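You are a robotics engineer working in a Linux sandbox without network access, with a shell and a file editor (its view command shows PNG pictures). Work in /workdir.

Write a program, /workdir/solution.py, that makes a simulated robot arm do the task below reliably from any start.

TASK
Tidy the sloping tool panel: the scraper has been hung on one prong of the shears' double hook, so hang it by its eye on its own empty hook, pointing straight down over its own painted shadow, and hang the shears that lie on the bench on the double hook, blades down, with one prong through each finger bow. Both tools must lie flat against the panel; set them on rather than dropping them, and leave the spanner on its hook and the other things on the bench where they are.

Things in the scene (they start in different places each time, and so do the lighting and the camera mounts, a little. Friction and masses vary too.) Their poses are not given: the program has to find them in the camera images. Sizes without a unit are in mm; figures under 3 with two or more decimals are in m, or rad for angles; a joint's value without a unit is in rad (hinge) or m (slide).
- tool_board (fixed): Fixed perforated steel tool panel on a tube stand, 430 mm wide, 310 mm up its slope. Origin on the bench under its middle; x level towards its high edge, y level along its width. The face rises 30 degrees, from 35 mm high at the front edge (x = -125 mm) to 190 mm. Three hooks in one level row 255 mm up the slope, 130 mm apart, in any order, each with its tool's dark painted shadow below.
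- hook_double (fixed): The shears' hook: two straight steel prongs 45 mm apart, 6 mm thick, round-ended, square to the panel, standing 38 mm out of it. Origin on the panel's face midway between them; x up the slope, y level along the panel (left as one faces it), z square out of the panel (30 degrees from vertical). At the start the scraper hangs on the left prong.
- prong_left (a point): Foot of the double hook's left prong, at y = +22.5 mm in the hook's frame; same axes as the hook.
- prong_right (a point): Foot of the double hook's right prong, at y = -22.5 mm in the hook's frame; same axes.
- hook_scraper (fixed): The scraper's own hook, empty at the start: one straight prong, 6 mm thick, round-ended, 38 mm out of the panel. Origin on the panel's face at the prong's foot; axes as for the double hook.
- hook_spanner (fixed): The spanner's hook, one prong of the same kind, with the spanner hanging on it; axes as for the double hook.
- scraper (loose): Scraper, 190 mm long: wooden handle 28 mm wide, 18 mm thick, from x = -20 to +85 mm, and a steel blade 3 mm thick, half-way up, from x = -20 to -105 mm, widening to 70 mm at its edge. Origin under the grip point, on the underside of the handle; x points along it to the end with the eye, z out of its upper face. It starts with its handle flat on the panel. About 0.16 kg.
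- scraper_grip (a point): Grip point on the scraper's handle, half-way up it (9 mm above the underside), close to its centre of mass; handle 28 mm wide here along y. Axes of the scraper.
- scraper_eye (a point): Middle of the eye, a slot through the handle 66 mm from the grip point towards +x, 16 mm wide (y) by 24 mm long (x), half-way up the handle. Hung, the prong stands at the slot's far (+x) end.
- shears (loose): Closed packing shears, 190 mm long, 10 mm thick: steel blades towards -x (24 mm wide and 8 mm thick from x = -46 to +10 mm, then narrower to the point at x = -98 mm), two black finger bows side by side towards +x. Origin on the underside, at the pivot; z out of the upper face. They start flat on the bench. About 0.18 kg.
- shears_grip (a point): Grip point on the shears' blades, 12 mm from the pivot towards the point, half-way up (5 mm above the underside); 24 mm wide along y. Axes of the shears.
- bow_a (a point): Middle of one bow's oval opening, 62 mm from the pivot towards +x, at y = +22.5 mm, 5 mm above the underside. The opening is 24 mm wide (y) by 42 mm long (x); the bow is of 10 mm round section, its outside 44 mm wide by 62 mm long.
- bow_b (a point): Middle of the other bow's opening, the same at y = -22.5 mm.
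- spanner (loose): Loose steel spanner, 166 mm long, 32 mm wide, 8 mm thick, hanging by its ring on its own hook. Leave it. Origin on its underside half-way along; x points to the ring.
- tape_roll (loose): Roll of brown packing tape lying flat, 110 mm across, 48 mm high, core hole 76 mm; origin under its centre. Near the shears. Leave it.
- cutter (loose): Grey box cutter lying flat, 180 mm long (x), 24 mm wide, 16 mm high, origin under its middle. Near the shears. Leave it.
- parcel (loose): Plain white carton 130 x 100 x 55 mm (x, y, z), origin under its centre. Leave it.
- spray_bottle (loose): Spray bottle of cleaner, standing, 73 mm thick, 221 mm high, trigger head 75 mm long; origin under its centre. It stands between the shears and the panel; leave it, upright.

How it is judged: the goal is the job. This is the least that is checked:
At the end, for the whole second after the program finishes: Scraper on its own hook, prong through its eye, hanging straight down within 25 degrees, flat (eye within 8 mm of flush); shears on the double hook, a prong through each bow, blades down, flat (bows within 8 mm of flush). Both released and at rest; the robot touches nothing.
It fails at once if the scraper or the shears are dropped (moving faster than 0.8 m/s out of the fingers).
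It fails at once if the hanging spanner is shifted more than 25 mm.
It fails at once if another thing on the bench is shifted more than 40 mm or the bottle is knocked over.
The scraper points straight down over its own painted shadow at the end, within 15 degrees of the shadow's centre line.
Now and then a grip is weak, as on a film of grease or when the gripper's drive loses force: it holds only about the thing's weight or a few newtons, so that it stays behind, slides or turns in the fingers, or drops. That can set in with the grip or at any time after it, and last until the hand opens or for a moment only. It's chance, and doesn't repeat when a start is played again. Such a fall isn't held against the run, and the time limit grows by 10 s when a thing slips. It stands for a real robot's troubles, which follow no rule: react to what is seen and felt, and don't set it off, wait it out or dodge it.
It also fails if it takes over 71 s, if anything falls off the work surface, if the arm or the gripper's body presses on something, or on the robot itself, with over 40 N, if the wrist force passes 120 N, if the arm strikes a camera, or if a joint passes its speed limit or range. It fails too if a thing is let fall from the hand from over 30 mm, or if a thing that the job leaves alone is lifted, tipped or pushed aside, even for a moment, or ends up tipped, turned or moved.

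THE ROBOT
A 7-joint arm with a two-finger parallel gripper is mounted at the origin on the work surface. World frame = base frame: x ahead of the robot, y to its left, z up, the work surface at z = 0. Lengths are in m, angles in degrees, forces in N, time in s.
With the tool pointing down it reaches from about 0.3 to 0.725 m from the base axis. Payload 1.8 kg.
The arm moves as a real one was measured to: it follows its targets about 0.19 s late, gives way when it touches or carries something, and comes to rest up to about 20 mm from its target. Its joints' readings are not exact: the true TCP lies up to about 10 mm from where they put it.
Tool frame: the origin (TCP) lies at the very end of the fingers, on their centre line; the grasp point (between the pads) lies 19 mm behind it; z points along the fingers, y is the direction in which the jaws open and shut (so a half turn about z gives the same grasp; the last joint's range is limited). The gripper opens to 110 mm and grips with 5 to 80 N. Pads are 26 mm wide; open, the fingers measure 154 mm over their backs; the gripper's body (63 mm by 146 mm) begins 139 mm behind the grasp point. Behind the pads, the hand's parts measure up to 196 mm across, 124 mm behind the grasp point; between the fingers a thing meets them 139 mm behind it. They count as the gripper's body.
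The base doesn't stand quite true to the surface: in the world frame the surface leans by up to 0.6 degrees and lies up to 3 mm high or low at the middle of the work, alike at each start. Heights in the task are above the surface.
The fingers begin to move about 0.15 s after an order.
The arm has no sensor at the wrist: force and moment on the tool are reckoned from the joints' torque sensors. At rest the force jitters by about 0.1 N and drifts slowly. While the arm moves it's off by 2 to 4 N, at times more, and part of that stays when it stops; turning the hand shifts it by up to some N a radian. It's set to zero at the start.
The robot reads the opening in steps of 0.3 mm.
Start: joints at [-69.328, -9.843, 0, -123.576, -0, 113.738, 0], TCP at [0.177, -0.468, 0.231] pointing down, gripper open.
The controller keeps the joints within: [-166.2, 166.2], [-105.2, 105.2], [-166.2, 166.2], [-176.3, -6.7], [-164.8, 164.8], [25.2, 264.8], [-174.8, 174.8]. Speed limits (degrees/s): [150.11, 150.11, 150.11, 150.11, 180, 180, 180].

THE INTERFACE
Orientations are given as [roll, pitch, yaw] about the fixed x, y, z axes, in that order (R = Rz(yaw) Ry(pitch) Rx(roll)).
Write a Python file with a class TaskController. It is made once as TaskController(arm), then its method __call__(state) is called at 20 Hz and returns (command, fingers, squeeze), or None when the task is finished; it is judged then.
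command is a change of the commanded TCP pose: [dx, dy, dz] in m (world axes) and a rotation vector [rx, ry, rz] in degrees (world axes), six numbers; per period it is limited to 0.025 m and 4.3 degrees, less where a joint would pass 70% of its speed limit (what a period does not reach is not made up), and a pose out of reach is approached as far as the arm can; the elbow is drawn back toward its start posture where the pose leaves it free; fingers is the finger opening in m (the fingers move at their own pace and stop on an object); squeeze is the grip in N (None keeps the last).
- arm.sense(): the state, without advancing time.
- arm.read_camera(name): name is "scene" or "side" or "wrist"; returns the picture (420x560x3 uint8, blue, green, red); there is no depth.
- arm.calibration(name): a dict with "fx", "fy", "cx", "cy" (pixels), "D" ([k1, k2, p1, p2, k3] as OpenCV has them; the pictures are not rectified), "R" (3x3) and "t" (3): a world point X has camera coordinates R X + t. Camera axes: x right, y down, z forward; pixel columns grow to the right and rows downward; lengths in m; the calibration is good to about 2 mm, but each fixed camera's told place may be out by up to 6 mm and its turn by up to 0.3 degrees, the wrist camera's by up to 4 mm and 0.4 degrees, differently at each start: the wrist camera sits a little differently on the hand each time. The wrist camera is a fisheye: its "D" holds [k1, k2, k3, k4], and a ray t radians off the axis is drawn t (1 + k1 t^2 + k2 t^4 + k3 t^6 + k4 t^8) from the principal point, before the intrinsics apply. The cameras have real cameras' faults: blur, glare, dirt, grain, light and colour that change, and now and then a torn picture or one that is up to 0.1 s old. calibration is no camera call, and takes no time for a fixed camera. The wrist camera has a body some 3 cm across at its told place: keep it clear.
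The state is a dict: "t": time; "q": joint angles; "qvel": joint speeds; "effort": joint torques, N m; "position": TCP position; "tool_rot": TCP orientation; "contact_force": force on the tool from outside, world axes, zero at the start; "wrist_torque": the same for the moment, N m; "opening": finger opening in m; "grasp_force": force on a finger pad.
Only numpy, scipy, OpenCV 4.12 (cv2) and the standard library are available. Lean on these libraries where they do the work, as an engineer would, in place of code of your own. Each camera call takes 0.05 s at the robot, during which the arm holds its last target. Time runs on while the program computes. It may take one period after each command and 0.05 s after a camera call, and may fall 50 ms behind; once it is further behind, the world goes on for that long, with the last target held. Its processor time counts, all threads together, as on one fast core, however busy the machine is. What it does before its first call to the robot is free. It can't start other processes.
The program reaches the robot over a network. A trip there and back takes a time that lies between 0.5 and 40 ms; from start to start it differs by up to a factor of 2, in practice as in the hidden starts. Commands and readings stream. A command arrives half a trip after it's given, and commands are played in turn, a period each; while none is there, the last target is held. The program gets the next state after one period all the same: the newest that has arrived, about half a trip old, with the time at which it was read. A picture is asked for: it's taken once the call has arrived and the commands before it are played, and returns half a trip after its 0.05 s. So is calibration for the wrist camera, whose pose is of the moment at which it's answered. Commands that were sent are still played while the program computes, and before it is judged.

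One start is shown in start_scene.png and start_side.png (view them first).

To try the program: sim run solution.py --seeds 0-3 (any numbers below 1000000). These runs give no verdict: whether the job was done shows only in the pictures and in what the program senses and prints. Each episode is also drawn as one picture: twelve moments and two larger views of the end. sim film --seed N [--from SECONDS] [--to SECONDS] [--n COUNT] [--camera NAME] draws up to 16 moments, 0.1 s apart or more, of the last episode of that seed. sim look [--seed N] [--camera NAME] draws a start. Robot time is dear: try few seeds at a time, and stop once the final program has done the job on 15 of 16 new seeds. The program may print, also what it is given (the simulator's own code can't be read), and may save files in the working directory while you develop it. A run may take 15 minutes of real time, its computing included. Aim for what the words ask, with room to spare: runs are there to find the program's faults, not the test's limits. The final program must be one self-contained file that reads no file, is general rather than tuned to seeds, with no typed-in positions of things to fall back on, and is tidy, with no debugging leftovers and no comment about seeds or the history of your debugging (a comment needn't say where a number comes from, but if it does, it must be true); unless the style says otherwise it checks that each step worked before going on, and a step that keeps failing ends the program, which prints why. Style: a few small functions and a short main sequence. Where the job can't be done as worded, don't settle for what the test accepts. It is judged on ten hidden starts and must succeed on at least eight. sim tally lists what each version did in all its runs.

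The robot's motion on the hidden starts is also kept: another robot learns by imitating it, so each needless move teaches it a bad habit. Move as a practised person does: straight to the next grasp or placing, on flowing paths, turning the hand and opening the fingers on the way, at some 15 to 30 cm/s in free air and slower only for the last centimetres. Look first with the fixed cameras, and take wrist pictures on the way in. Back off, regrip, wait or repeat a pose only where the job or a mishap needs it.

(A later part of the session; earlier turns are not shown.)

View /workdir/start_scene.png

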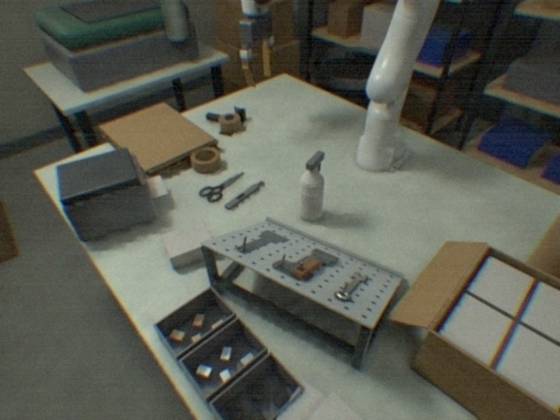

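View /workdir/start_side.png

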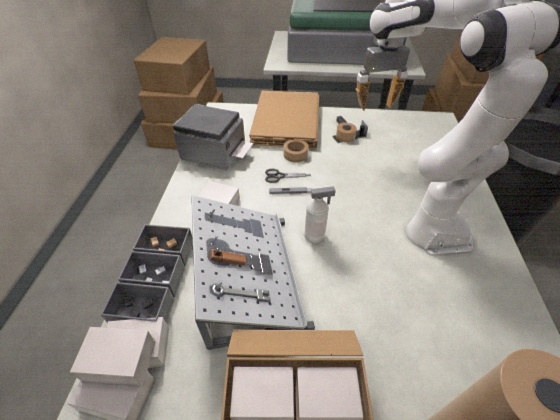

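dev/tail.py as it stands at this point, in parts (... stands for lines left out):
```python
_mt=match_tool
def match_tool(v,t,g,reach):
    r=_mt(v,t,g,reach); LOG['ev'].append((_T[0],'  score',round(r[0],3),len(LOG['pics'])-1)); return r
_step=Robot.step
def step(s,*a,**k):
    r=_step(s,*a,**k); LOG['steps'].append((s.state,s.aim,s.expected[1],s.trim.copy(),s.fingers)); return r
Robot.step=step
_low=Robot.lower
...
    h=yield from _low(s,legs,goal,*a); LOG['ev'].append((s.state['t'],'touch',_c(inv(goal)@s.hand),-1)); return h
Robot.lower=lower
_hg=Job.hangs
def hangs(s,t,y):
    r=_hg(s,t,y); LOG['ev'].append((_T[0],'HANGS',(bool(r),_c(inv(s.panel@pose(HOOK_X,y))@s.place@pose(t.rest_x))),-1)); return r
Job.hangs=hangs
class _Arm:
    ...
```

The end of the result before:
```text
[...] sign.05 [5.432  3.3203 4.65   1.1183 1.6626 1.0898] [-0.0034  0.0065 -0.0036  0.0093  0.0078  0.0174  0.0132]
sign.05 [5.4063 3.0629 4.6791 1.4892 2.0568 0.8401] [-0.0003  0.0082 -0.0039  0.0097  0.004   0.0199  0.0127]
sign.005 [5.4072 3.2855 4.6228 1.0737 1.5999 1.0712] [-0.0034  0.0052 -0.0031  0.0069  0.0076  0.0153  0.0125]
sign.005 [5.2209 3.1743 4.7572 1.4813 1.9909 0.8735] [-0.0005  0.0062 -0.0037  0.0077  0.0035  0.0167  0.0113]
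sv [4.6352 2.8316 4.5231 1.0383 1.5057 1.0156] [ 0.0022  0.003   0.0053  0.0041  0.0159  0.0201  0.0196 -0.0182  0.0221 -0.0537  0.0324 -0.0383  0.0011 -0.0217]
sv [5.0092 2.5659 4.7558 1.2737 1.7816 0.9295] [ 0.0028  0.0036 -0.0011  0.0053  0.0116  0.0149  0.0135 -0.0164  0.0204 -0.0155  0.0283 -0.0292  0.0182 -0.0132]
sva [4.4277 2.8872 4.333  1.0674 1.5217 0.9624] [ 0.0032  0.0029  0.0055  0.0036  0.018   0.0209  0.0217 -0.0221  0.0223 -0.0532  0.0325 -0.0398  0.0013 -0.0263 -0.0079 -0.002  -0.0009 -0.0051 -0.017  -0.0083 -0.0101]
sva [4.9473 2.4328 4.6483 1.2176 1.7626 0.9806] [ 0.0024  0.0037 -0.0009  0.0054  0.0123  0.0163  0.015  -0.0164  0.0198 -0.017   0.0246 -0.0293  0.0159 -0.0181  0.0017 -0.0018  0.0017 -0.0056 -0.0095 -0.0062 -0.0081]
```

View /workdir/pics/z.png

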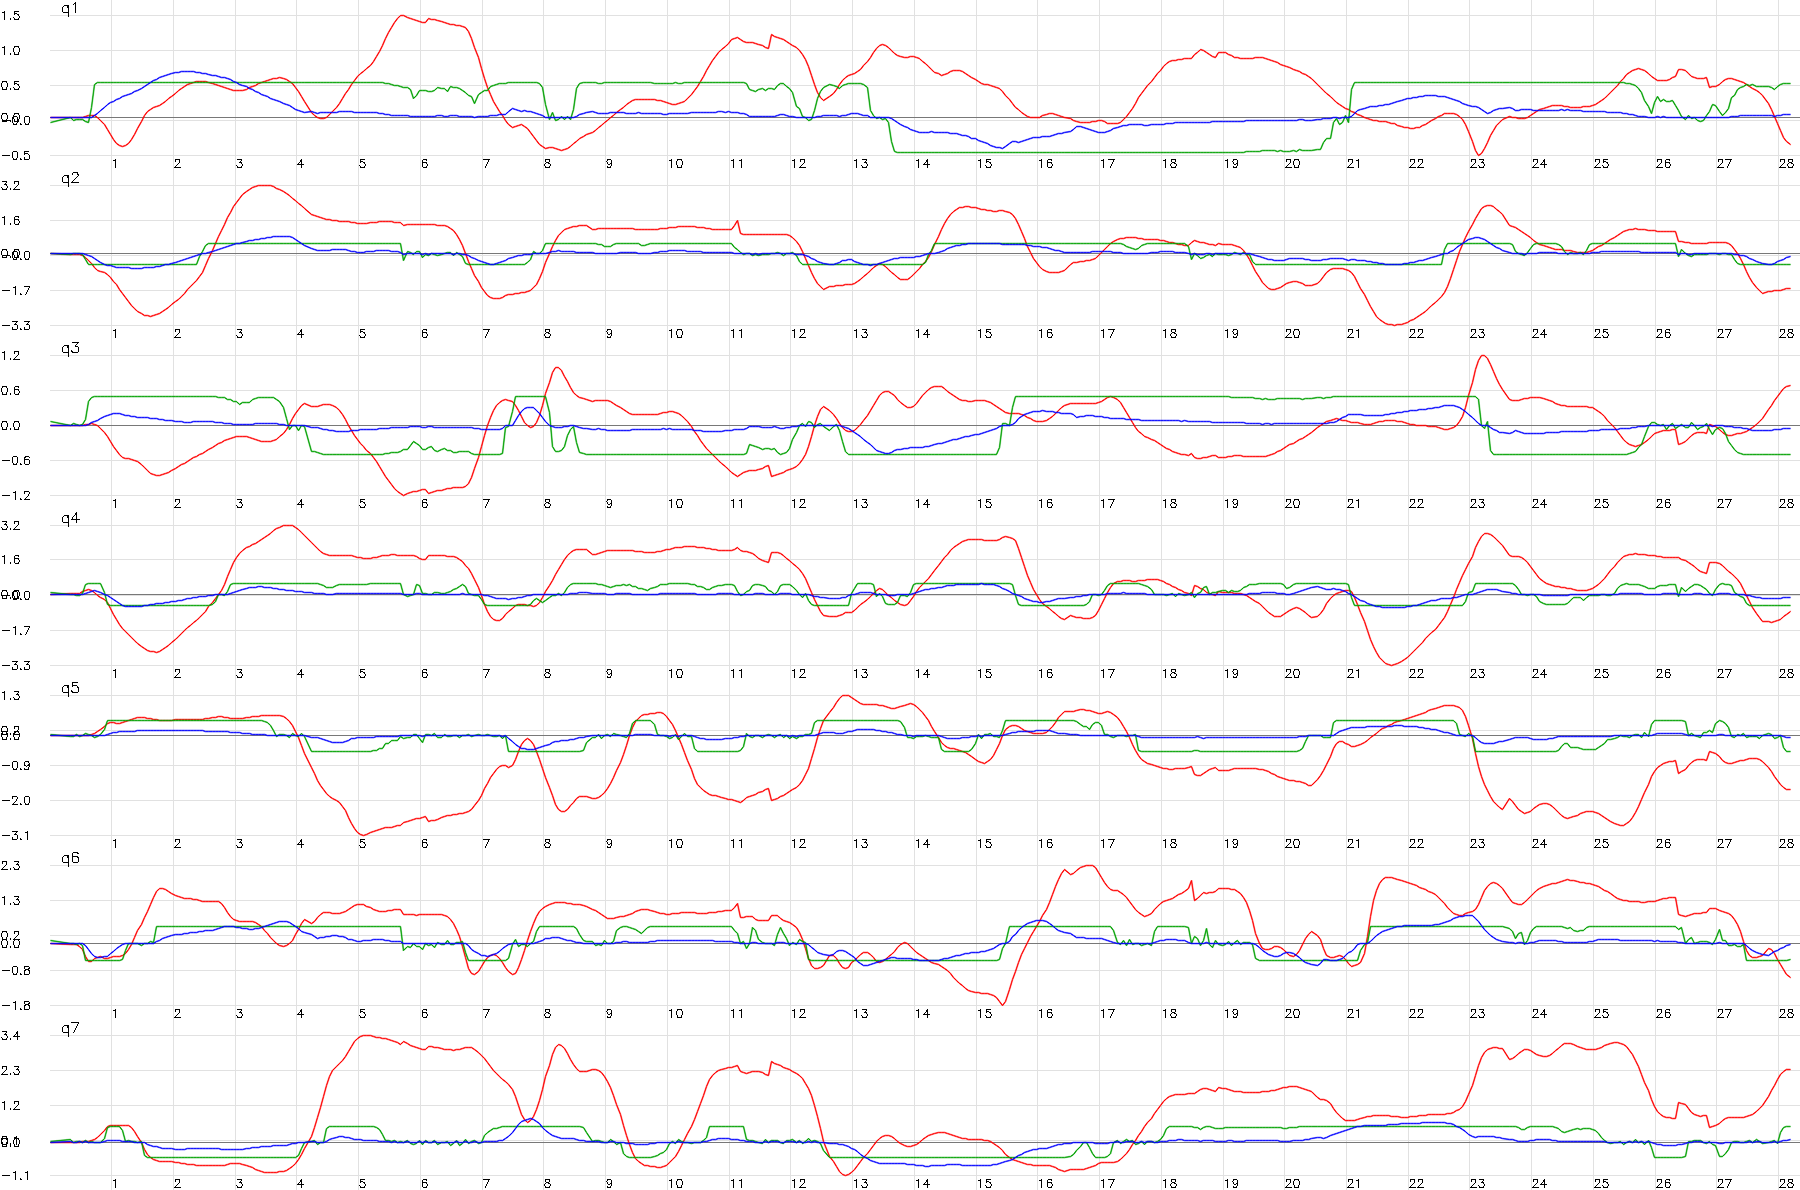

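```bash
cd /workdir; cat > dev/t4.py <<'E'
import sys,pickle,time; sys.path.insert(0,'.')
from solution import *
np.set_printoptions(precision=2,suppress=True,linewidth=200)
def sc(v,T,k,blur,lin):
    p=v.plan('dark',T@pose(z=.006),grown(SHEARS.head,.03),.001)
    if lin: p=-np.exp(-p)
    if blur: p=cv2.GaussianBlur(p,(0,0),blur)
    if k: p=cv2.morphologyEx(p,cv2.MORPH_TOPHAT,np.ones((k,k)))
    return cv2.matchTemplate(p-p.mean(),SHEARS.head_template,cv2.TM_CCOEFF_NORMED).max()
C=[]
for n,yd in ((0,0),(1,.13)):
    L=pickle.load(open(f'data/run{n}.pkl','rb'))
    V=[View(p[0],L['wrist'],hand_pose(p[1])@L['mount']) for p in L['pics']]; H=[hand_pose(p[1]) for p in L['pics']]
    P=panel_pose(*find_panel(View(L['fixed'][0][0],L['side']))[0])
    C+=[(V[4],H[4]@pose(.012)),(V[5],H[5]@pose(.012)),(V[6],refine_panel(V[6],P)@pose(.175,yd)),(V[2],refine_panel(V[2],P)@pose(.175,yd)),(V[1],refine_panel(V[1],P)@pose(.175,yd)),(V[6],H[6]@pose(.012))]
for cfg in [(0,0,0),(0,1.5,0),(15,1.5,0),(21,1.5,0),(21,2,0),(25,2,0),(31,2,0)]:
    print(cfg,np.array([sc(v,T,*cfg) for v,T in C]))
E
python3 dev/t4.py
```

```text
(0, 0, 0) [0.86 0.71 0.72 0.43 0.49 0.41 0.75 0.71 0.76 0.25 0.23 0.38]
(0, 1.5, 0) [0.92 0.77 0.76 0.45 0.53 0.43 0.86 0.81 0.82 0.3  0.27 0.41]
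(15, 1.5, 0) [0.94 0.78 0.77 0.3  0.24 0.35 0.87 0.78 0.77 0.25 0.25 0.34]
(21, 1.5, 0) [0.94 0.79 0.78 0.37 0.26 0.36 0.86 0.8  0.8  0.26 0.25 0.37]
(21, 2, 0) [0.93 0.81 0.79 0.4  0.29 0.35 0.88 0.82 0.8  0.27 0.26 0.36]
(25, 2, 0) [0.93 0.83 0.79 0.41 0.3  0.38 0.89 0.84 0.82 0.26 0.26 0.38]
(31, 2, 0) [0.94 0.85 0.79 0.42 0.36 0.44 0.89 0.84 0.84 0.26 0.25 0.41]
```

```bash
cd /workdir; python3 - <<'E'
s=open('solution.py').read()
head=s[:s.index("# ---------------------------------------------------------------- tools")]
head=head.replace('''OPEN, SQUEEZE = 0.056, 50
ATTEMPTS = 4
''','''OPEN = 0.056
FIRM, LIGHT = 50, 12      # grip in N; a light one lets a tool pivot
MAX_TIP = np.radians(18)  # a tool tipped further in the fingers is laid down and taken anew
ATTEMPTS = 5
''')
tail='''# ---------------------------------------------------------------- tools

def scraper_shape(x, y):
    handle = (x > -0.02) & (x < 0.085) & (abs(y) < 0.014)
    eye = (abs(x - 0.066) < 0.012) & (abs(y) < 0.008)
    return 1.0 * (handle & ~eye)


def shears_shape(x, y):
    def oval(length, width):
        return np.hypot((x - 0.062) / length, (abs(y) - PRONG_Y) / width) < 0.5

    blades = (x > -0.098) & (x < 0.01) & (abs(y) < np.interp(x, (-0.098, -0.046), (0.004, 0.012)))
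    shanks = (x > 0) & (x < 0.04) & (abs(abs(y) - 0.48 * x) < 0.005)
    return np.maximum(0.2 * blades, (shanks | oval(0.062, 0.044)) & ~oval(0.042, 0.024))


@dataclass
class Tool:
    name: str
    shape: Callable       # how strongly each (x, y) of the tool shows in `channel`, at the height `top`
    channel: str
    top: float
    stroke_mm: int        # patches wider than this are background
    head: tuple           # the area that the fingers never hide
    grip_x: float
    width: float          # between the pads
    thread_x: float       # the prong's place in the opening while threading, where there is most room
    rest_x: float         # and when letting go, just short of where the tool will hang

    def template(self, area, step, yaw=0.0, middle=0.0):
        x, y = np.meshgrid(*(np.arange(low - step / 3, high + step / 2, step / 3) for low, high in area))
        cos, sin = np.cos(yaw), np.sin(yaw)
        fine = self.shape(cos * x + sin * y + middle, cos * y - sin * x).astype(np.float32)
        return cv2.GaussianBlur(fine, (0, 0), 3 * max(0.0018 / step, 0.7))[1::3, 1::3].copy()


SCRAPER = Tool("scraper", scraper_shape, "warm", top=0.018, stroke_mm=41, head=((0.02, 0.097), (-0.024, 0.024)),
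               grip_x=0.0, width=0.028, thread_x=0.067, rest_x=0.073)
SHEARS = Tool("shears", shears_shape, "dark", top=0.006, stroke_mm=23, head=((0.018, 0.1), (-0.052, 0.052)),
              grip_x=-0.012, width=0.024, thread_x=0.064, rest_x=0.077)


def match_tool(view, tool, guesses, reach):
    """The best fit of the tool's head within `reach` of any guessed pose: (score, pose)."""
    step, fits = 0.001, []
    template = tool.template(tool.head, step)
    for guess in guesses:
        plan = view.plan(tool.channel, guess @ pose(z=tool.top), grown(tool.head, reach), step)
        plan = cv2.morphologyEx(cv2.GaussianBlur(plan, (0, 0), 1.8), cv2.MORPH_TOPHAT,
                                np.ones((tool.stroke_mm, tool.stroke_mm)))
        _, score, _, corner = cv2.minMaxLoc(cv2.matchTemplate(plan, template, cv2.TM_CCOEFF_NORMED))
        fits.append((score, corner, plan, guess))
    _, corner, plan, guess = max(fits, key=lambda fit: fit[0])
    warp = np.float32([[1, 0, corner[0]], [0, 1, corner[1]]])
    criteria = cv2.TERM_CRITERIA_COUNT | cv2.TERM_CRITERIA_EPS, 15, 1e-4
    try:
        score, warp = cv2.findTransformECC(template, plan, warp, cv2.MOTION_EUCLIDEAN, criteria, None, 1)
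    except cv2.error:
        return 0.0, guess
    origin = np.array(tool.head)[:, 0]
    return score, guess @ pose(*(origin - reach + step * warp[:, 2]), 0, heading(warp)) @ pose(*-origin)


def find_lying(view, tool, guess):
    """The pose of a tool that lies near `guess`, in the same plane."""
    middle = pose(tool.thread_x)
    turned = [guess @ middle @ pose(yaw=yaw) @ inv(middle) for yaw in np.radians((-14, 0, 14))]
    score, found = match_tool(view, tool, turned, 0.035)
    if score < 0.62:
        raise Mishap(f"no {tool.name} where expected")
    return found


def find_held(view, tool, hand):
    """The tool's pose in the hand's frame; it may have slid or tipped between the pads."""
    def tipped(degrees):
        return [hand @ pose(pitch=np.radians(angle)) @ pose(-tool.grip_x) for angle in degrees]

    score, found = match_tool(view, tool, tipped([0]), 0.02)
    tipped_score, tipped_found = match_tool(view, tool, tipped([-25, -16, -9, 9, 16, 25, 38]), 0.02)
    if tipped_score > score + 0.03:
        score, found = tipped_score, tipped_found
    held = inv(hand) @ found
    if score < 0.62 or abs(held[2, 0]) > np.sin(MAX_TIP):
        raise Mishap(f"the {tool.name} turned in the fingers")
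    return held


def search_tool(views, tool, plane, area):
    """The likeliest (score, pose) of a tool anywhere on a plane, by the two views that agree best."""
    step, half, middle = 0.004, 0.064, 0.044
    plans = [v.plan(tool.channel, plane @ pose(z=tool.top), grown(area, half), step) for v in views]
    plans = [cv2.morphologyEx(plan, cv2.MORPH_TOPHAT, np.ones((9, 9))) for plan in plans]
    ripple = np.float32(np.indices(plans[0].shape).sum(0) % 2 * 0.04)    # makes blank areas score low
    best = (-1, None)
    for yaw in np.radians(np.arange(0, 360, 12)):
        template = tool.template(((-half, half),) * 2, step, yaw, middle)
        scores = [cv2.matchTemplate(plan + ripple, template, cv2.TM_CCOEFF_NORMED) for plan in plans]
        loose = [cv2.dilate(score, np.ones((5, 5))) for score in scores]
        agreed = np.max([scores[i] + loose[j] for i, j in permutations(range(len(views)), 2)], axis=0) / 2
        _, score, _, cell = cv2.minMaxLoc(agreed)
        if score > best[0]:
            best = score, plane @ pose(*(np.array(area)[:, 0] + step * np.array(cell)), 0, yaw) @ pose(-middle)
    return best


# ---------------------------------------------------------------- the arm

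class Robot:
    """Smooth motion that makes up for the arm's friction. Moves are generators of commands.

    A move drives `aim`. The arm is sent along a running mean of it, so that one move flows into
    the next, plus a `trim` that follows how far the arm falls short of its usual response.
    """

    BLEND = np.hanning(10)[1:-1] / np.hanning(10).sum()
    TRIM_GAIN = 0.3
    MAX_TRIM = np.array([0.04] * 3 + [0.1] * 3)

    def __init__(self, arm, state):
        self.arm, self.state, self.clock = arm, state, state["t"]
        self.lens = arm.calibration("wrist")
        self.mount = inv(self.hand) @ camera_pose(self.lens)
        self.sent, self.trim = self.hand, np.zeros(6)
        self.contact = np.zeros(3)    # normal of a surface about to be touched: not trimmed along
        self.fingers, self.squeeze, self.holding = OPEN, FIRM, None
        self.stop_here()

    @property
    def hand(self):
        return hand_pose(self.state)

    def offset(self, frame):
        return (inv(frame) @ self.hand)[:3, 3]

    def stop_here(self):
        self.aim = hand_coords(self.hand)
        self.aims = deque([self.aim] * len(self.BLEND), len(self.BLEND))
        self.targets = deque([self.aim + self.trim] * 3, 3)
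        self.expected = deque([self.aim + self.trim] * 2, 2)

    def update_trim(self):
        periods = max(1, round((self.state["t"] - self.clock) / PERIOD))
        self.clock = self.state["t"]
        for held in reversed(range(periods)):    # a second-order fit to the arm's recorded response
            self.expected.append(1.535 * self.expected[1] - 0.651 * self.expected[0] + 0.116 * self.targets[0])
            if held:
                self.targets.append(self.targets[-1])
        change = self.expected[1] - hand_coords(self.hand) - self.trim
        change[:3] -= self.contact * (self.contact @ change[:3])
        change[3] = wrap(change[3])
        self.trim = np.clip(self.trim + self.TRIM_GAIN * change, -self.MAX_TRIM, self.MAX_TRIM)

    def step(self, aim):
        """One period's command."""
        if self.holding and self.state["opening"] < self.holding.width / 2:
            tool, self.holding = self.holding, None
            raise Mishap(f"the {tool.name} slipped from the fingers")
        self.update_trim()
        self.aim = aim
        self.aims.append(aim)
        self.targets.append(self.BLEND @ np.array(self.aims) + self.trim)
        before, self.sent = self.sent, pose(*self.targets[-1])
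        turn = Rotation.from_matrix(self.sent[:3, :3] @ before[:3, :3].T).as_rotvec(degrees=True)
        return np.r_[self.sent[:3, 3] - before[:3, 3], turn], self.fingers, self.squeeze

    def line(self, goal, speed):
        start, end = self.aim, hand_coords(goal)
        time = max(norm((end - start)[:3]) / speed, norm((end - start)[3:]) / TURN_RATE)
        return np.linspace(start, end, int(np.ceil(time / PERIOD)) + 1)[1:]

    def arc(self, goal, top):
        """Aims that lead up to the height `top`, across, and down the goal's z axis."""
        start, end = self.aim, hand_coords(goal)
        rise = np.r_[start[:2], max(start[2], top)]
        fall = end[:3] + goal[:3, 2] * max(top - end[2], 0) / goal[2, 2]
        bend = (fall - rise) * min(0.2 / (norm(fall - rise) + 1e-6), 0.45)
        knots, corners = [0, 0, 0, 1, 2, 3, 4, 4, 4], [start[:3], rise, rise + bend, fall - bend, fall, end[:3]]
        points = BSpline(knots, corners, 2)(np.linspace(0, 4, 200))
        run = np.r_[0, np.cumsum(norm(np.diff(points, axis=0), axis=1))]
        time = max(run[-1] / FAST, 1.5 * norm((end - start)[3:]) / TURN_RATE)
        share = np.linspace(0, 1, int(time / PERIOD) + 2)[1:]
        path = np.transpose([np.interp(share * run[-1], run, axis) for axis in points.T])
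        return np.c_[path, start[3:] + np.outer(share ** 2 * (3 - 2 * share), (end - start)[3:])]

    def move(self, goal, speed):
        for aim in self.line(goal, speed):
            yield self.step(aim)

    def wait(self, timeout, done=lambda: False):
        end = self.state["t"] + timeout
        while not done() and self.state["t"] < end:
            yield self.step(self.aim)

    def line_up(self, goal, tolerance):
        """Wait until the hand has come onto the goal's z axis and stays there."""
        offsets = deque(maxlen=3)

        def on_axis():
            offsets.append(norm(self.offset(goal)[:2]))
            return len(offsets) == 3 and max(offsets) < tolerance

        yield from self.wait(2.0, on_axis)

    def lower(self, legs, goal):
        """Go along (pose, speed) legs and on past `goal` until something bears the hand.

        Returns the hand's height over the goal at the touch.
        """
        self.contact = goal[:3, 2]
        forces, heights = deque(maxlen=16), deque(maxlen=3)
        for leg, speed in [*legs, (goal @ pose(z=-0.04), CREEP)]:
            for aim in self.line(leg, speed):
                forces.append(self.contact @ self.state["contact_force"])
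                heights.append(self.offset(goal)[2])
                push = forces[-1] - np.median(list(forces)[:6])
                if push > 12 or (push > 3.5 and heights[0] - heights[-1] < 0.001):
                    self.stop_here()
                    return heights[-1]
                yield self.step(aim)
        raise Mishap("no surface felt where it should be")

    def rise(self, height):
        """Draw the hand back along the fingers, gently at first."""
        base, self.contact = pose(*self.aim), np.zeros(3)
        yield from self.move(base @ pose(z=0.014), 0.07)
        yield from self.move(base @ pose(z=height), 0.15)

    def set_fingers(self, opening):
        """Open or close until the fingers have stopped."""
        self.fingers, self.squeeze, self.holding = opening, FIRM, None
        openings = deque(maxlen=3)
        earliest = self.state["t"] + 0.35

        def stopped():
            openings.append(self.state["opening"])
            return self.state["t"] > earliest and np.ptp(openings) < 0.001

        yield from self.wait(1.5, stopped)

    def wrist_view(self):
        """A wrist picture and the hand's pose when it was taken."""
        hand = hand_pose(self.arm.sense())
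        image = self.arm.read_camera("wrist")
        self.state = self.arm.sense()
        return View(image, self.lens, hand @ self.mount), hand

    def fixed_views(self):
        return [View(self.arm.read_camera(name), self.arm.calibration(name)) for name in ("side", "scene")]


# ---------------------------------------------------------------- the job

def insist(look, tries=3):
    """Call `look` again if it fails, since a single picture can be spoilt."""
    for _ in range(tries - 1):
        try:
            return look()
        except Mishap:
            pass
    return look()


def is_sloping(T):
    return T[2, 2] < np.cos(SLOPE / 3)


class Job:
    def __init__(self, robot):
        self.robot, self.start = robot, robot.hand
        self.panel = None
        self.tool, self.hook_y, self.place = None, None, None    # the tool in turn, its hook, where it last lay

    def run(self):
        double_y, single_y, shears = insist(self.survey)
        scraper = self.panel @ pose(HOOK_X - SCRAPER.rest_x, double_y + PRONG_Y)
        yield from self.tidy(SCRAPER, scraper, single_y)
        yield from self.tidy(SHEARS, shears, double_y)
        yield from self.robot.wait(0.5)
        print("done: both tools were seen hanging on their hooks")

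    def tidy(self, tool, place, hook_y):
        self.tool, self.place, self.hook_y = tool, place, hook_y
        for attempt in range(ATTEMPTS):
            try:
                if attempt:
                    yield from self.recover()
                if (yield from self.pick()):
                    yield from self.hang()
                return
            except Mishap as mishap:
                print(f"{self.robot.state['t']:.1f} s: {mishap}")
        if self.robot.holding:
            yield from self.lay_down()
        raise Mishap(f"the {tool.name} could not be hung in {ATTEMPTS} attempts")

    # looking

    def survey(self):
        """Find the panel, the order of its hooks and the shears with the fixed cameras."""
        views, stands = self.robot.fixed_views(), []
        for view in views:
            with suppress(Mishap):
                stands.append(find_panel(view))
        surest, lead = max(stands, key=lambda stand: stand[1], default=(None, 0))
        if lead < 1.5:
            raise Mishap("the panel was not found")
        self.panel = panel_pose(*np.mean([s for s, _ in stands if norm(s - surest) < 0.018], axis=0))
        score, shears = search_tool(views, SHEARS, BENCH, WORK_AREA)
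        if score < 0.65:
            raise Mishap("the shears were not found")
        return *find_hooks(views, self.panel), shears

    def see_lying(self):
        view, _ = self.robot.wrist_view()
        if is_sloping(self.place):
            before, self.panel = self.panel, refine_panel(view, self.panel)
            self.place = self.panel @ inv(before) @ self.place
        self.place = find_lying(view, self.tool, self.place)

    def see_held(self):
        view, hand = self.robot.wrist_view()
        find_held(view, self.tool, hand)

    def see_hook(self):
        """The held tool's pose in the hand, with the panel's pose from the same picture."""
        view, hand = self.robot.wrist_view()
        self.panel = refine_panel(view, self.panel)
        return find_held(view, self.tool, hand)

    def see_lost(self):
        """Look for the tool all over the panel and the bench."""
        views = [self.robot.wrist_view()[0], *self.robot.fixed_views()]
        score, place = max((search_tool(views, self.tool, plane, area)
                            for plane, area in ((self.panel, PANEL_AREA), (BENCH, WORK_AREA))),
                           key=lambda found: found[0])
        if score < 0.65:
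            raise Mishap(f"the {self.tool.name} could not be found again")
        self.place = place

    def hangs(self):
        on_panel = inv(self.panel) @ self.place
        prong = apply(inv(on_panel), (HOOK_X, self.hook_y, 0))
        return (abs(heading(on_panel)) < np.radians(10)
                and abs(prong[0] - self.tool.thread_x) < 0.022 and norm(prong[1:]) < 0.011)

    # moving

    def travel(self, goal, top=CRUISE_HEIGHT, watch=False):
        """Go to a hover pose: directly if it is close or along the panel, else over the top.

        With `watch`, the held tool is checked after the lift and before the descent.
        """
        robot = self.robot
        here = pose(*robot.aim)
        if norm(goal[:2, 3] - here[:2, 3]) < 0.06 or (is_sloping(here) and is_sloping(goal)):
            yield from robot.move(goal, 0.2)
            return
        aims = robot.arc(goal, top)
        for left, aim in zip(range(len(aims), 0, -1), aims):
            yield robot.step(aim)
            if watch and left in (len(aims) - 5, 12):
                insist(self.see_held, 2)

    def pick(self):
        """Take the tool and lift it clear. Returns False if it turns out to hang as it should."""
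        robot, tool = self.robot, self.tool
        grasp = self.place @ pose(tool.grip_x)
        yield from self.travel(grasp @ pose(z=HOVER + 0.01))
        yield from robot.move(grasp @ pose(z=0.05), NEAR)
        yield from robot.wait(1.0, lambda: norm(robot.offset(grasp)) < HOVER)
        insist(self.see_lying)
        if self.hangs():
            yield from robot.rise(0.03)
            return False
        grasp = self.place @ pose(tool.grip_x)
        yield from robot.move(grasp @ pose(z=0.032), NEAR)
        yield from robot.line_up(grasp, 0.007)
        if (yield from robot.lower([(grasp @ pose(z=0.008), 0.06)], grasp)) > 0.022:
            raise Mishap(f"the fingers met something above the {tool.name}")
        yield from robot.set_fingers(0.0)
        if not -0.007 < robot.state["opening"] - tool.width < 0.004:
            raise Mishap(f"the fingers did not close on the {tool.name}")
        robot.holding = tool
        yield from robot.rise(HOVER if is_sloping(grasp) else 0.04)
        return True

    def hang(self):
        """Thread the held tool onto its hook, set it flat, let go and check."""
        robot, tool = self.robot, self.tool
        held = pose(-tool.grip_x)

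        def hand_at(height, prong_x=tool.thread_x):
            return self.panel @ pose(HOOK_X - prong_x, self.hook_y, height) @ inv(held)

        yield from self.travel(hand_at(HOVER), watch=True)
        for _ in range(3):
            yield from robot.move(hand_at(PRONG_LENGTH + 0.022), 0.06)
            held = insist(self.see_hook)
            for _ in range(3):
                gate = hand_at(PRONG_LENGTH + 0.011)
                yield from robot.move(gate, 0.05)
                yield from robot.line_up(gate, 0.003)
                held = insist(self.see_hook)
                if norm(robot.offset(hand_at(0))[:2]) < 0.004:
                    break
            legs = [(hand_at(PRONG_LENGTH + 0.005), 0.05), (hand_at(0.02), 0.05), (hand_at(0.005, tool.rest_x), 0.05)]
            if (yield from robot.lower(legs, hand_at(0, tool.rest_x))) < 0.009:
                break
            print(f"{robot.state['t']:.1f} s: the {tool.name} caught on the hook")
            yield from robot.rise(max(0.015, PRONG_LENGTH + 0.015 - robot.offset(hand_at(0))[2]))
        else:
            raise Mishap(f"the {tool.name} would not go over the hook")
        self.place = self.panel @ pose(HOOK_X - tool.rest_x, self.hook_y)
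        yield from robot.set_fingers(OPEN)
        yield from robot.rise(HOVER)
        insist(self.see_lying)
        if not self.hangs():
            raise Mishap(f"the {tool.name} did not come to hang straight on the hook")

    def lay_down(self):
        """Lay a badly held tool flat: the scraper low on the panel, the shears where they lay."""
        robot, tool = self.robot, self.tool
        if tool is SCRAPER and is_sloping(robot.hand):
            self.place = self.panel @ pose(0.12, robot.offset(self.panel)[1])
        elif is_sloping(self.place):
            self.place = self.panel @ pose(0.12, self.hook_y)
        grasp = self.place @ pose(tool.grip_x)
        # Drooping bows touch first; the hand swings down about them, the tool pivoting in a light grip.
        swing = 0.104 if tool is SHEARS and not is_sloping(grasp) else 0.0
        yield from self.travel(grasp @ pose(swing, 0, max(swing + 0.02, HOVER)), CRUISE_HEIGHT + swing / 2)
        robot.squeeze = LIGHT
        for angle in np.radians((75, 55, 35, 20)):
            yield from robot.move(grasp @ pose(swing * (1 - np.cos(angle)), 0, 0.104 * np.sin(angle)), NEAR)
        yield from robot.lower([(grasp @ pose(z=0.01), 0.05)], grasp)
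        yield from robot.set_fingers(OPEN)

    def recover(self):
        """Empty the hand and find out where the tool lies now."""
        robot = self.robot
        if robot.holding:
            yield from self.lay_down()
        yield from robot.set_fingers(OPEN)
        hand = pose(*robot.aim)
        height = (inv(self.panel if is_sloping(hand) else BENCH) @ hand)[2, 3]
        if height < HOVER - 0.015:
            yield from robot.rise(HOVER - height)
        yield from robot.wait(0.4)
        if norm(robot.offset(self.place)) < 0.2:
            with suppress(Mishap):
                return insist(self.see_lying, 2)
        with suppress(Mishap):
            return self.see_lost()
        yield from self.travel(self.start)    # out of the fixed cameras' way
        insist(self.see_lost, 2)


class TaskController:
    def __init__(self, arm):
        self.arm, self.robot, self.commands = arm, None, None

    def __call__(self, state):
        if self.robot is None:
            self.robot = Robot(self.arm, state)
            self.commands = Job(self.robot).run()
        self.robot.state = state
        try:
            return next(self.commands, None)
        except Mishap as mishap:
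            print(f"giving up: {mishap}")
            return None
'''
head=head.replace("from collections import deque\n","from collections import deque\nfrom collections.abc import Callable\nfrom contextlib import suppress\nfrom dataclasses import dataclass\nfrom itertools import permutations\n")
open('solution.py','w').write(head+tail)
t=open('dev/tail.py').read()
t=t.replace("s.expected[1],s.trim.copy()","_EX(s),s.trim.copy()").replace("_step=Robot.step","""_Q=[]
def _EX(s):
    _Q.append(s.BLEND@np.array(s.aims)); return (_Q[max(len(_Q)-6,0)]+_Q[max(len(_Q)-5,0)])/2
_step=Robot.step""")
t=t.replace("def hangs(s,t,y):\n    r=_hg(s,t,y);","def hangs(s):\n    t,y=s.tool,s.hook_y; r=_hg(s);")
open('dev/tail.py','w').write(t)
E
python3 dev/t2.py | awk '{print $1,$NF}' | tr '\n' ' '; dev/go.sh 2-5; python3 dev/an.py 2 3 4 5
```

```text
seed 2: ran (28.55 s, 0.17 s of it while the program computed)
  peaks (forces smoothed over 0.04 s; joint_speed as a share of its limit): {'wrist_N': 14.61, 'joint_speed': 0.53}
  printed:
    done: both tools were seen hanging on their hooks
    log 3
seed 3: ran (29.82 s, 0.3 s of it while the program computed)
  peaks (forces smoothed over 0.04 s; joint_speed as a share of its limit): {'wrist_N': 10.73, 'joint_speed': 0.31}
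  printed:
    done: both tools were seen hanging on their hooks
    log 5
seed 4: ran (28.43 s, 0.12 s of it while the program computed)
  peaks (forces smoothed over 0.04 s; joint_speed as a share of its limit): {'wrist_N': 12.37, 'joint_speed': 0.59}
  printed:
    done: both tools were seen hanging on their hooks
    log 4
seed 5: ran (25.37 s, 0.25 s of it while the program computed)
  peaks (forces smoothed over 0.04 s; joint_speed as a share of its limit): {'wrist_N': 11.31, 'joint_speed': 0.32}
  printed:
    done: both tools were seen hanging on their hooks
    log 2
seed 2 drawn, picture: /workdir/pics/film_24_2.png
seed 3 drawn, picture: /workdir/pics/film_24_3.png
seed 4 drawn, picture: /workdir/pics/film_24_4.png
seed 5 drawn, picture: /workdir/pics/film_24_5.png
4 run
--- run 2
0.11 search_tool (0.9, [473.8, -205.9, 0.0, 24.0, 0.0, 0.0]) -1
4.01 refine_panel [9.1, -4.8, -1.2, 0.1, -0.3, -0.7] 0
4.01   score 0.99 0
4.01 find_lying [-1.7, 0.5, 0.0, -0.4, 0.0, 0.0] 0
4.01 HANGS (False, [-1.7, -107.5, -0.0, -0.4, 0.0, 0.0]) -1
5.46 touch [0.5, 0.0, 0.6, -0.0, 0.0, -0.0] -1
7.51 refine_panel [1.5, 3.3, 1.9, -0.0, -0.5, 0.4] 1
7.51   score 0.982 1
7.51   score 0.988 1
7.51 find_held [-2.6, -0.7, 0.0, 0.1, 0.0, -0.0] 1
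8.36 refine_panel [-0.6, 1.1, -0.2, 0.0, -0.1, 0.2] 2
8.36   score 0.984 2
8.36   score 0.989 2
8.36 find_held [-2.8, -0.7, -0.0, 0.1, 0.0, -0.0] 2
9.91 touch [1.0, 0.1, 1.5, -0.0, -0.0, -0.0] -1
11.11 refine_panel [-0.7, 0.6, 0.3, 0.1, -0.0, 0.1] 3
11.11   score 0.992 3
11.11 find_lying [-1.5, -0.6, 0.0, 0.4, 0.0, -0.0] 3
11.11 HANGS (True, [-1.5, -0.1, 0.0, 0.4, 0.0, 0.0]) -1
14.26   score 0.858 4
14.26 find_lying [2.0, -13.0, 0.0, 3.3, 0.0, 0.0] 4
14.26 HANGS (False, [-351.4, -281.6, 14.6, 7.0, 30.6, 3.6]) -1
16.16 touch [0.6, -1.1, 0.5, 0.1, 0.1, 0.1] -1
17.32   score 0.747 5
17.32   score 0.753 5
17.32 find_held [11.5, -1.5, 0.0, 1.1, 0.0, 0.0] 5
18.97   score 0.781 6
18.97   score 0.789 6
18.97 find_held [11.4, -1.5, -0.0, 1.4, 0.0, 0.0] 6
19.92 refine_panel [-0.4, -6.5, -2.0, -0.1, 0.4, -0.7] 7
19.92   score 0.77 7
19.92   score 0.772 7
19.92 find_held [11.5, -2.1, 0.0, 1.4, 0.0, -0.0] 7
20.72 refine_panel [-0.4, 2.1, 0.1, 0.1, -0.2, 0.1] 8
20.72   score 0.698 8
20.72   score 0.671 8
20.72 find_held [10.5, -2.2, 0.0, 1.2, 0.0, -0.0] 8
22.32 touch [3.9, -0.9, 2.3, -0.2, -0.1, -0.2] -1
23.57 refine_panel [-0.3, 0.9, 0.7, 0.0, -0.1, -0.0] 9
23.57   score 0.789 9
23.57 find_lying [-4.2, -4.0, 0.0, 0.5, 0.0, -0.0] 9
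23.57 HANGS (True, [-4.2, -3.4, -0.0, 0.5, 0.0, 0.0]) -1
--- run 3
0.11 search_tool (0.81, [478.4, -241.9, 0.0, 36.0, 0.0, 0.0]) -1
4.13 refine_panel [-0.3, -6.7, 4.4, 0.1, -0.7, -0.2] 0
4.13   score 0.991 0
4.13 find_lying [-1.4, 0.5, 0.0, -0.3, 0.0, -0.0] 0
4.13 HANGS (False, [-1.4, 152.7, 0.0, -0.3, 0.0, 0.0]) -1
5.93 touch [-2.4, 0.3, -0.3, -0.0, 0.0, 0.0] -1
8.18 refine_panel [-1.1, -2.7, -1.5, 0.0, 0.1, -0.3] 1
8.18   score 0.993 1
8.18   score 0.995 1
8.18 find_held [-2.2, 0.0, -0.0, -0.5, 0.0, 0.0] 1
8.98 refine_panel [-0.7, -0.1, -0.4, 0.1, 0.0, -0.1] 2
8.98   score 0.992 2
8.98   score 0.992 2
8.98 find_held [-2.3, -0.1, 0.0, -0.3, 0.0, -0.0] 2
10.58 touch [1.6, -0.1, 0.7, 0.0, -0.1, 0.0] -1
11.78 refine_panel [-0.5, 0.8, 0.1, 0.0, -0.1, 0.1] 3
11.78   score 0.989 3
11.78 find_lying [-1.2, -1.5, 0.0, 0.4, 0.0, -0.0] 3
11.78 HANGS (True, [-1.2, -1.0, 0.0, 0.4, 0.0, -0.0]) -1
14.53   score 0.864 4
14.53 find_lying [-15.5, -24.5, 0.0, 5.0, 0.0, 0.0] 4
14.53 HANGS (False, [-304.4, -430.8, -14.5, 28.0, 27.4, 14.4]) -1
16.53 touch [1.8, -1.5, 0.6, 0.1, -0.2, 0.2] -1
17.69   score 0.806 5
17.69   score 0.836 5
17.69 find_held [12.0, 0.2, 0.0, 1.1, 0.0, 0.0] 5
19.74   score 0.841 6
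19.74   score 0.859 6
19.74 find_held [11.1, -0.9, -0.0, 1.4, 0.0, 0.0] 6
20.69 refine_panel [2.7, 0.1, 1.8, -0.1, 0.3, 0.2] 7
20.69   score 0.72 7
20.69   score 0.789 7
20.69 find_held [11.6, -1.4, -1.8, 2.5, 9.0, 0.4] 7
22.04 refine_panel [-2.9, 6.1, 0.5, 0.1, -0.3, 0.8] 8
22.04   score 0.831 8
22.04   score 0.825 8
22.04 find_held [10.5, -1.3, 0.0, 1.9, 0.0, 0.0] 8
23.04 refine_panel [1.7, -3.2, -0.3, -0.1, -0.1, -0.4] 9
23.04   score 0.782 9
23.04   score 0.748 9
23.04 find_held [10.8, -1.5, -0.0, 1.6, 0.0, 0.0] 9
23.8 refine_panel [-0.0, -0.2, 0.0, -0.0, -0.1, 0.0] 10
23.8   score 0.774 10
23.8   score 0.739 10
23.8 find_held [10.9, -1.6, -0.0, 1.9, 0.0, 0.0] 10
25.55 touch [1.9, 0.3, 0.9, -0.0, -0.3, 0.0] -1
26.75 refine_panel [-1.2, 1.8, 0.2, 0.0, -0.1, 0.2] 11
26.75   score 0.72 11
26.75 find_lying [-4.6, -5.7, 0.0, 2.6, 0.0, 0.0] 11
26.75 HANGS (True, [-4.6, -2.2, -0.0, 2.6, 0.0, -0.0]) -1
--- run 4
0.1 search_tool (0.89, [526.0, -236.0, 0.0, 0.0, 0.0, 0.0]) -1
4.47 refine_panel [10.7, 1.5, -4.0, 0.3, -0.5, 0.6] 0
4.47   score 0.99 0
4.47 find_lying [-1.9, 0.4, 0.0, -0.1, 0.0, -0.0] 0
4.47 HANGS (False, [-1.9, 152.7, -0.0, -0.1, 0.0, 0.0]) -1
6.02 touch [-0.5, -0.2, 2.2, 0.0, 0.1, 0.0] -1
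8.28 refine_panel [-0.6, -1.9, 2.1, 0.0, -0.1, -0.3] 1
8.28   score 0.978 1
8.28   score 0.985 1
8.28 find_held [-2.8, 0.3, 0.0, -0.2, 0.0, -0.0] 1
9.28 refine_panel [-0.5, -0.8, -0.1, 0.1, 0.0, -0.1] 2
9.28   score 0.98 2
9.28   score 0.983 2
9.28 find_held [-2.8, 0.6, 0.0, -0.4, 0.0, -0.0] 2
10.72 touch [0.7, -1.7, 2.5, -0.1, 0.0, -0.1] -1
11.97 refine_panel [-0.8, 0.6, 0.1, 0.0, -0.1, 0.1] 3
11.97   score 0.972 3
11.97 find_lying [-1.7, -2.6, 0.0, 0.4, 0.0, -0.0] 3
11.97 HANGS (True, [-1.7, -2.1, -0.0, 0.4, 0.0, -0.0]) -1
15.12   score 0.927 4
15.12 find_lying [6.1, -9.7, 0.0, 0.2, 0.0, 0.0] 4
15.12 HANGS (False, [-289.2, -613.8, -19.9, -19.2, 29.3, -9.7]) -1
16.82 touch [1.7, 1.1, 0.8, -0.0, -0.2, 0.4] -1
17.98   score 0.863 5
17.98   score 0.914 5
17.98 find_held [8.6, -0.1, -1.4, 1.3, 9.0, 0.2] 5
20.43   score 0.878 6
20.43   score 0.911 6
20.43 find_held [8.0, 0.7, -1.3, 0.5, 9.0, 0.1] 6
21.38 refine_panel [2.3, 1.6, -1.9, -0.1, 0.4, 0.0] 7
21.38   score 0.811 7
21.38   score 0.857 7
21.38 find_held [8.2, 0.7, -1.3, 0.6, 9.0, 0.1] 7
22.77 refine_panel [-4.7, 2.9, -0.7, 0.3, 0.2, 0.5] 8
22.77   score 0.753 8
22.77   score 0.79 8
22.77 find_held [8.1, 1.1, -1.3, 0.2, 9.0, 0.0] 8
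23.43 refine_panel [0.2, 0.2, 0.2, -0.0, 0.1, 0.0] 9
23.43   score 0.741 9
23.43   score 0.748 9
23.43 find_held [7.1, 0.2, 0.0, 0.6, 0.0, 0.0] 9
25.43 touch [0.8, -0.3, 3.3, 0.1, 0.0, -0.1] -1
26.63 refine_panel [2.7, -2.4, 1.3, -0.2, -0.7, -0.3] 10
26.63   score 0.712 10
26.63 find_lying [-0.7, 2.4, 0.0, 0.1, 0.0, -0.0] 10
26.63 HANGS (True, [-0.7, 2.5, 0.0, 0.1, 0.0, -0.0]) -1
--- run 5
0.11 search_tool (0.89, [528.0, -290.1, 0.0, 60.0, 0.0, 0.0]) -1
3.81 refine_panel [2.7, -6.4, 2.2, 0.3, 0.0, -0.7] 0
3.81   score 0.989 0
3.81 find_lying [-1.6, 0.8, 0.0, -0.6, 0.0, -0.0] 0
3.81 HANGS (False, [-1.6, -237.5, 0.0, -0.6, 0.0, -0.0]) -1
5.31 touch [0.6, -0.4, -2.7, -0.5, -0.0, 0.0] -1
7.96 refine_panel [4.9, 6.6, 2.2, 0.0, -0.7, 0.8] 1
7.96   score 0.992 1
7.96   score 0.983 1
7.96 find_held [-2.4, 0.6, 0.0, 0.7, 0.0, -0.0] 1
8.71 refine_panel [-0.4, 1.2, -0.5, -0.1, 0.0, 0.3] 2
8.71   score 0.992 2
8.71   score 0.985 2
8.71 find_held [-2.6, 0.6, 0.0, 0.6, 0.0, 0.0] 2
10.31 touch [0.5, 0.1, -2.1, -0.0, -0.0, 0.0] -1
11.51 refine_panel [-1.0, 0.7, -0.4, 0.0, -0.2, 0.2] 3
11.51   score 0.988 3
11.51 find_lying [-1.5, -1.1, 0.0, 1.1, 0.0, -0.0] 3
11.51 HANGS (True, [-1.5, 0.4, 0.0, 1.1, 0.0, 0.0]) -1
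15.22   score 0.905 4
15.22 find_lying [-7.7, -5.9, 0.0, -1.7, 0.0, 0.0] 4
15.22 HANGS (False, [-352.7, -293.9, 17.0, 33.9, 26.5, 16.3]) -1
16.92 touch [0.9, -0.6, 0.4, -0.1, -0.2, -0.0] -1
18.07   score 0.767 5
18.07   score 0.753 5
18.07 find_held [14.7, 0.3, -0.0, 1.5, 0.0, 0.0] 5
19.82   score 0.858 6
19.82   score 0.854 6
19.82 find_held [14.5, 1.9, 0.0, -0.1, 0.0, -0.0] 6
20.77 refine_panel [-5.4, 27.1, -17.7, -0.4, 1.1, -1.5] 7
20.77   score 0.854 7
20.77   score 0.803 7
20.77 find_held [14.6, 1.1, -0.0, 0.4, 0.0, 0.0] 7
22.32 refine_panel [2.1, 3.5, 17.1, 0.3, -0.8, 0.3] 8
22.32   score 0.742 8
22.32   score 0.673 8
22.32 find_held [14.4, 0.6, -0.0, 0.9, 0.0, -0.0] 8
23.68 refine_panel [0.3, -38.1, -0.2, 0.1, 0.1, 0.2] 9
23.68   score 0.835 9
23.68   score 0.778 9
23.68 find_held [14.6, 0.8, -0.0, 0.5, 0.0, 0.0] 9
25.07 refine_panel [-1.2, -1.1, -0.9, -0.0, 0.2, -0.1] 10
25.07   score 0.795 10
25.07   score 0.759 10
25.07 find_held [14.2, 0.9, -0.0, 0.6, 0.0, -0.0] 10
26.82 touch [2.0, 1.4, -1.7, 0.1, -0.3, -0.0] -1
28.02 refine_panel [-0.4, 0.6, 0.3, 0.1, -0.2, 0.0] 11
28.02   score 0.732 11
28.02 find_lying [-5.3, -2.1, -0.0, 0.4, 0.0, 0.0] 11
28.02 HANGS (True, [-5.3, -1.5, -0.0, 0.4, 0.0, -0.0]) -1
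Traceback (most recent call last):
  File "/workdir/dev/t2.py", line 9, in <module>
    j=Job(r); t=time.time()
  File "/workdir/solution.py", line 501, in __init__
    self.robot, self.start = robot, robot.hand
                                    ^^^^^^^^^^
AttributeError: 'R' object has no attribute 'hand'
```

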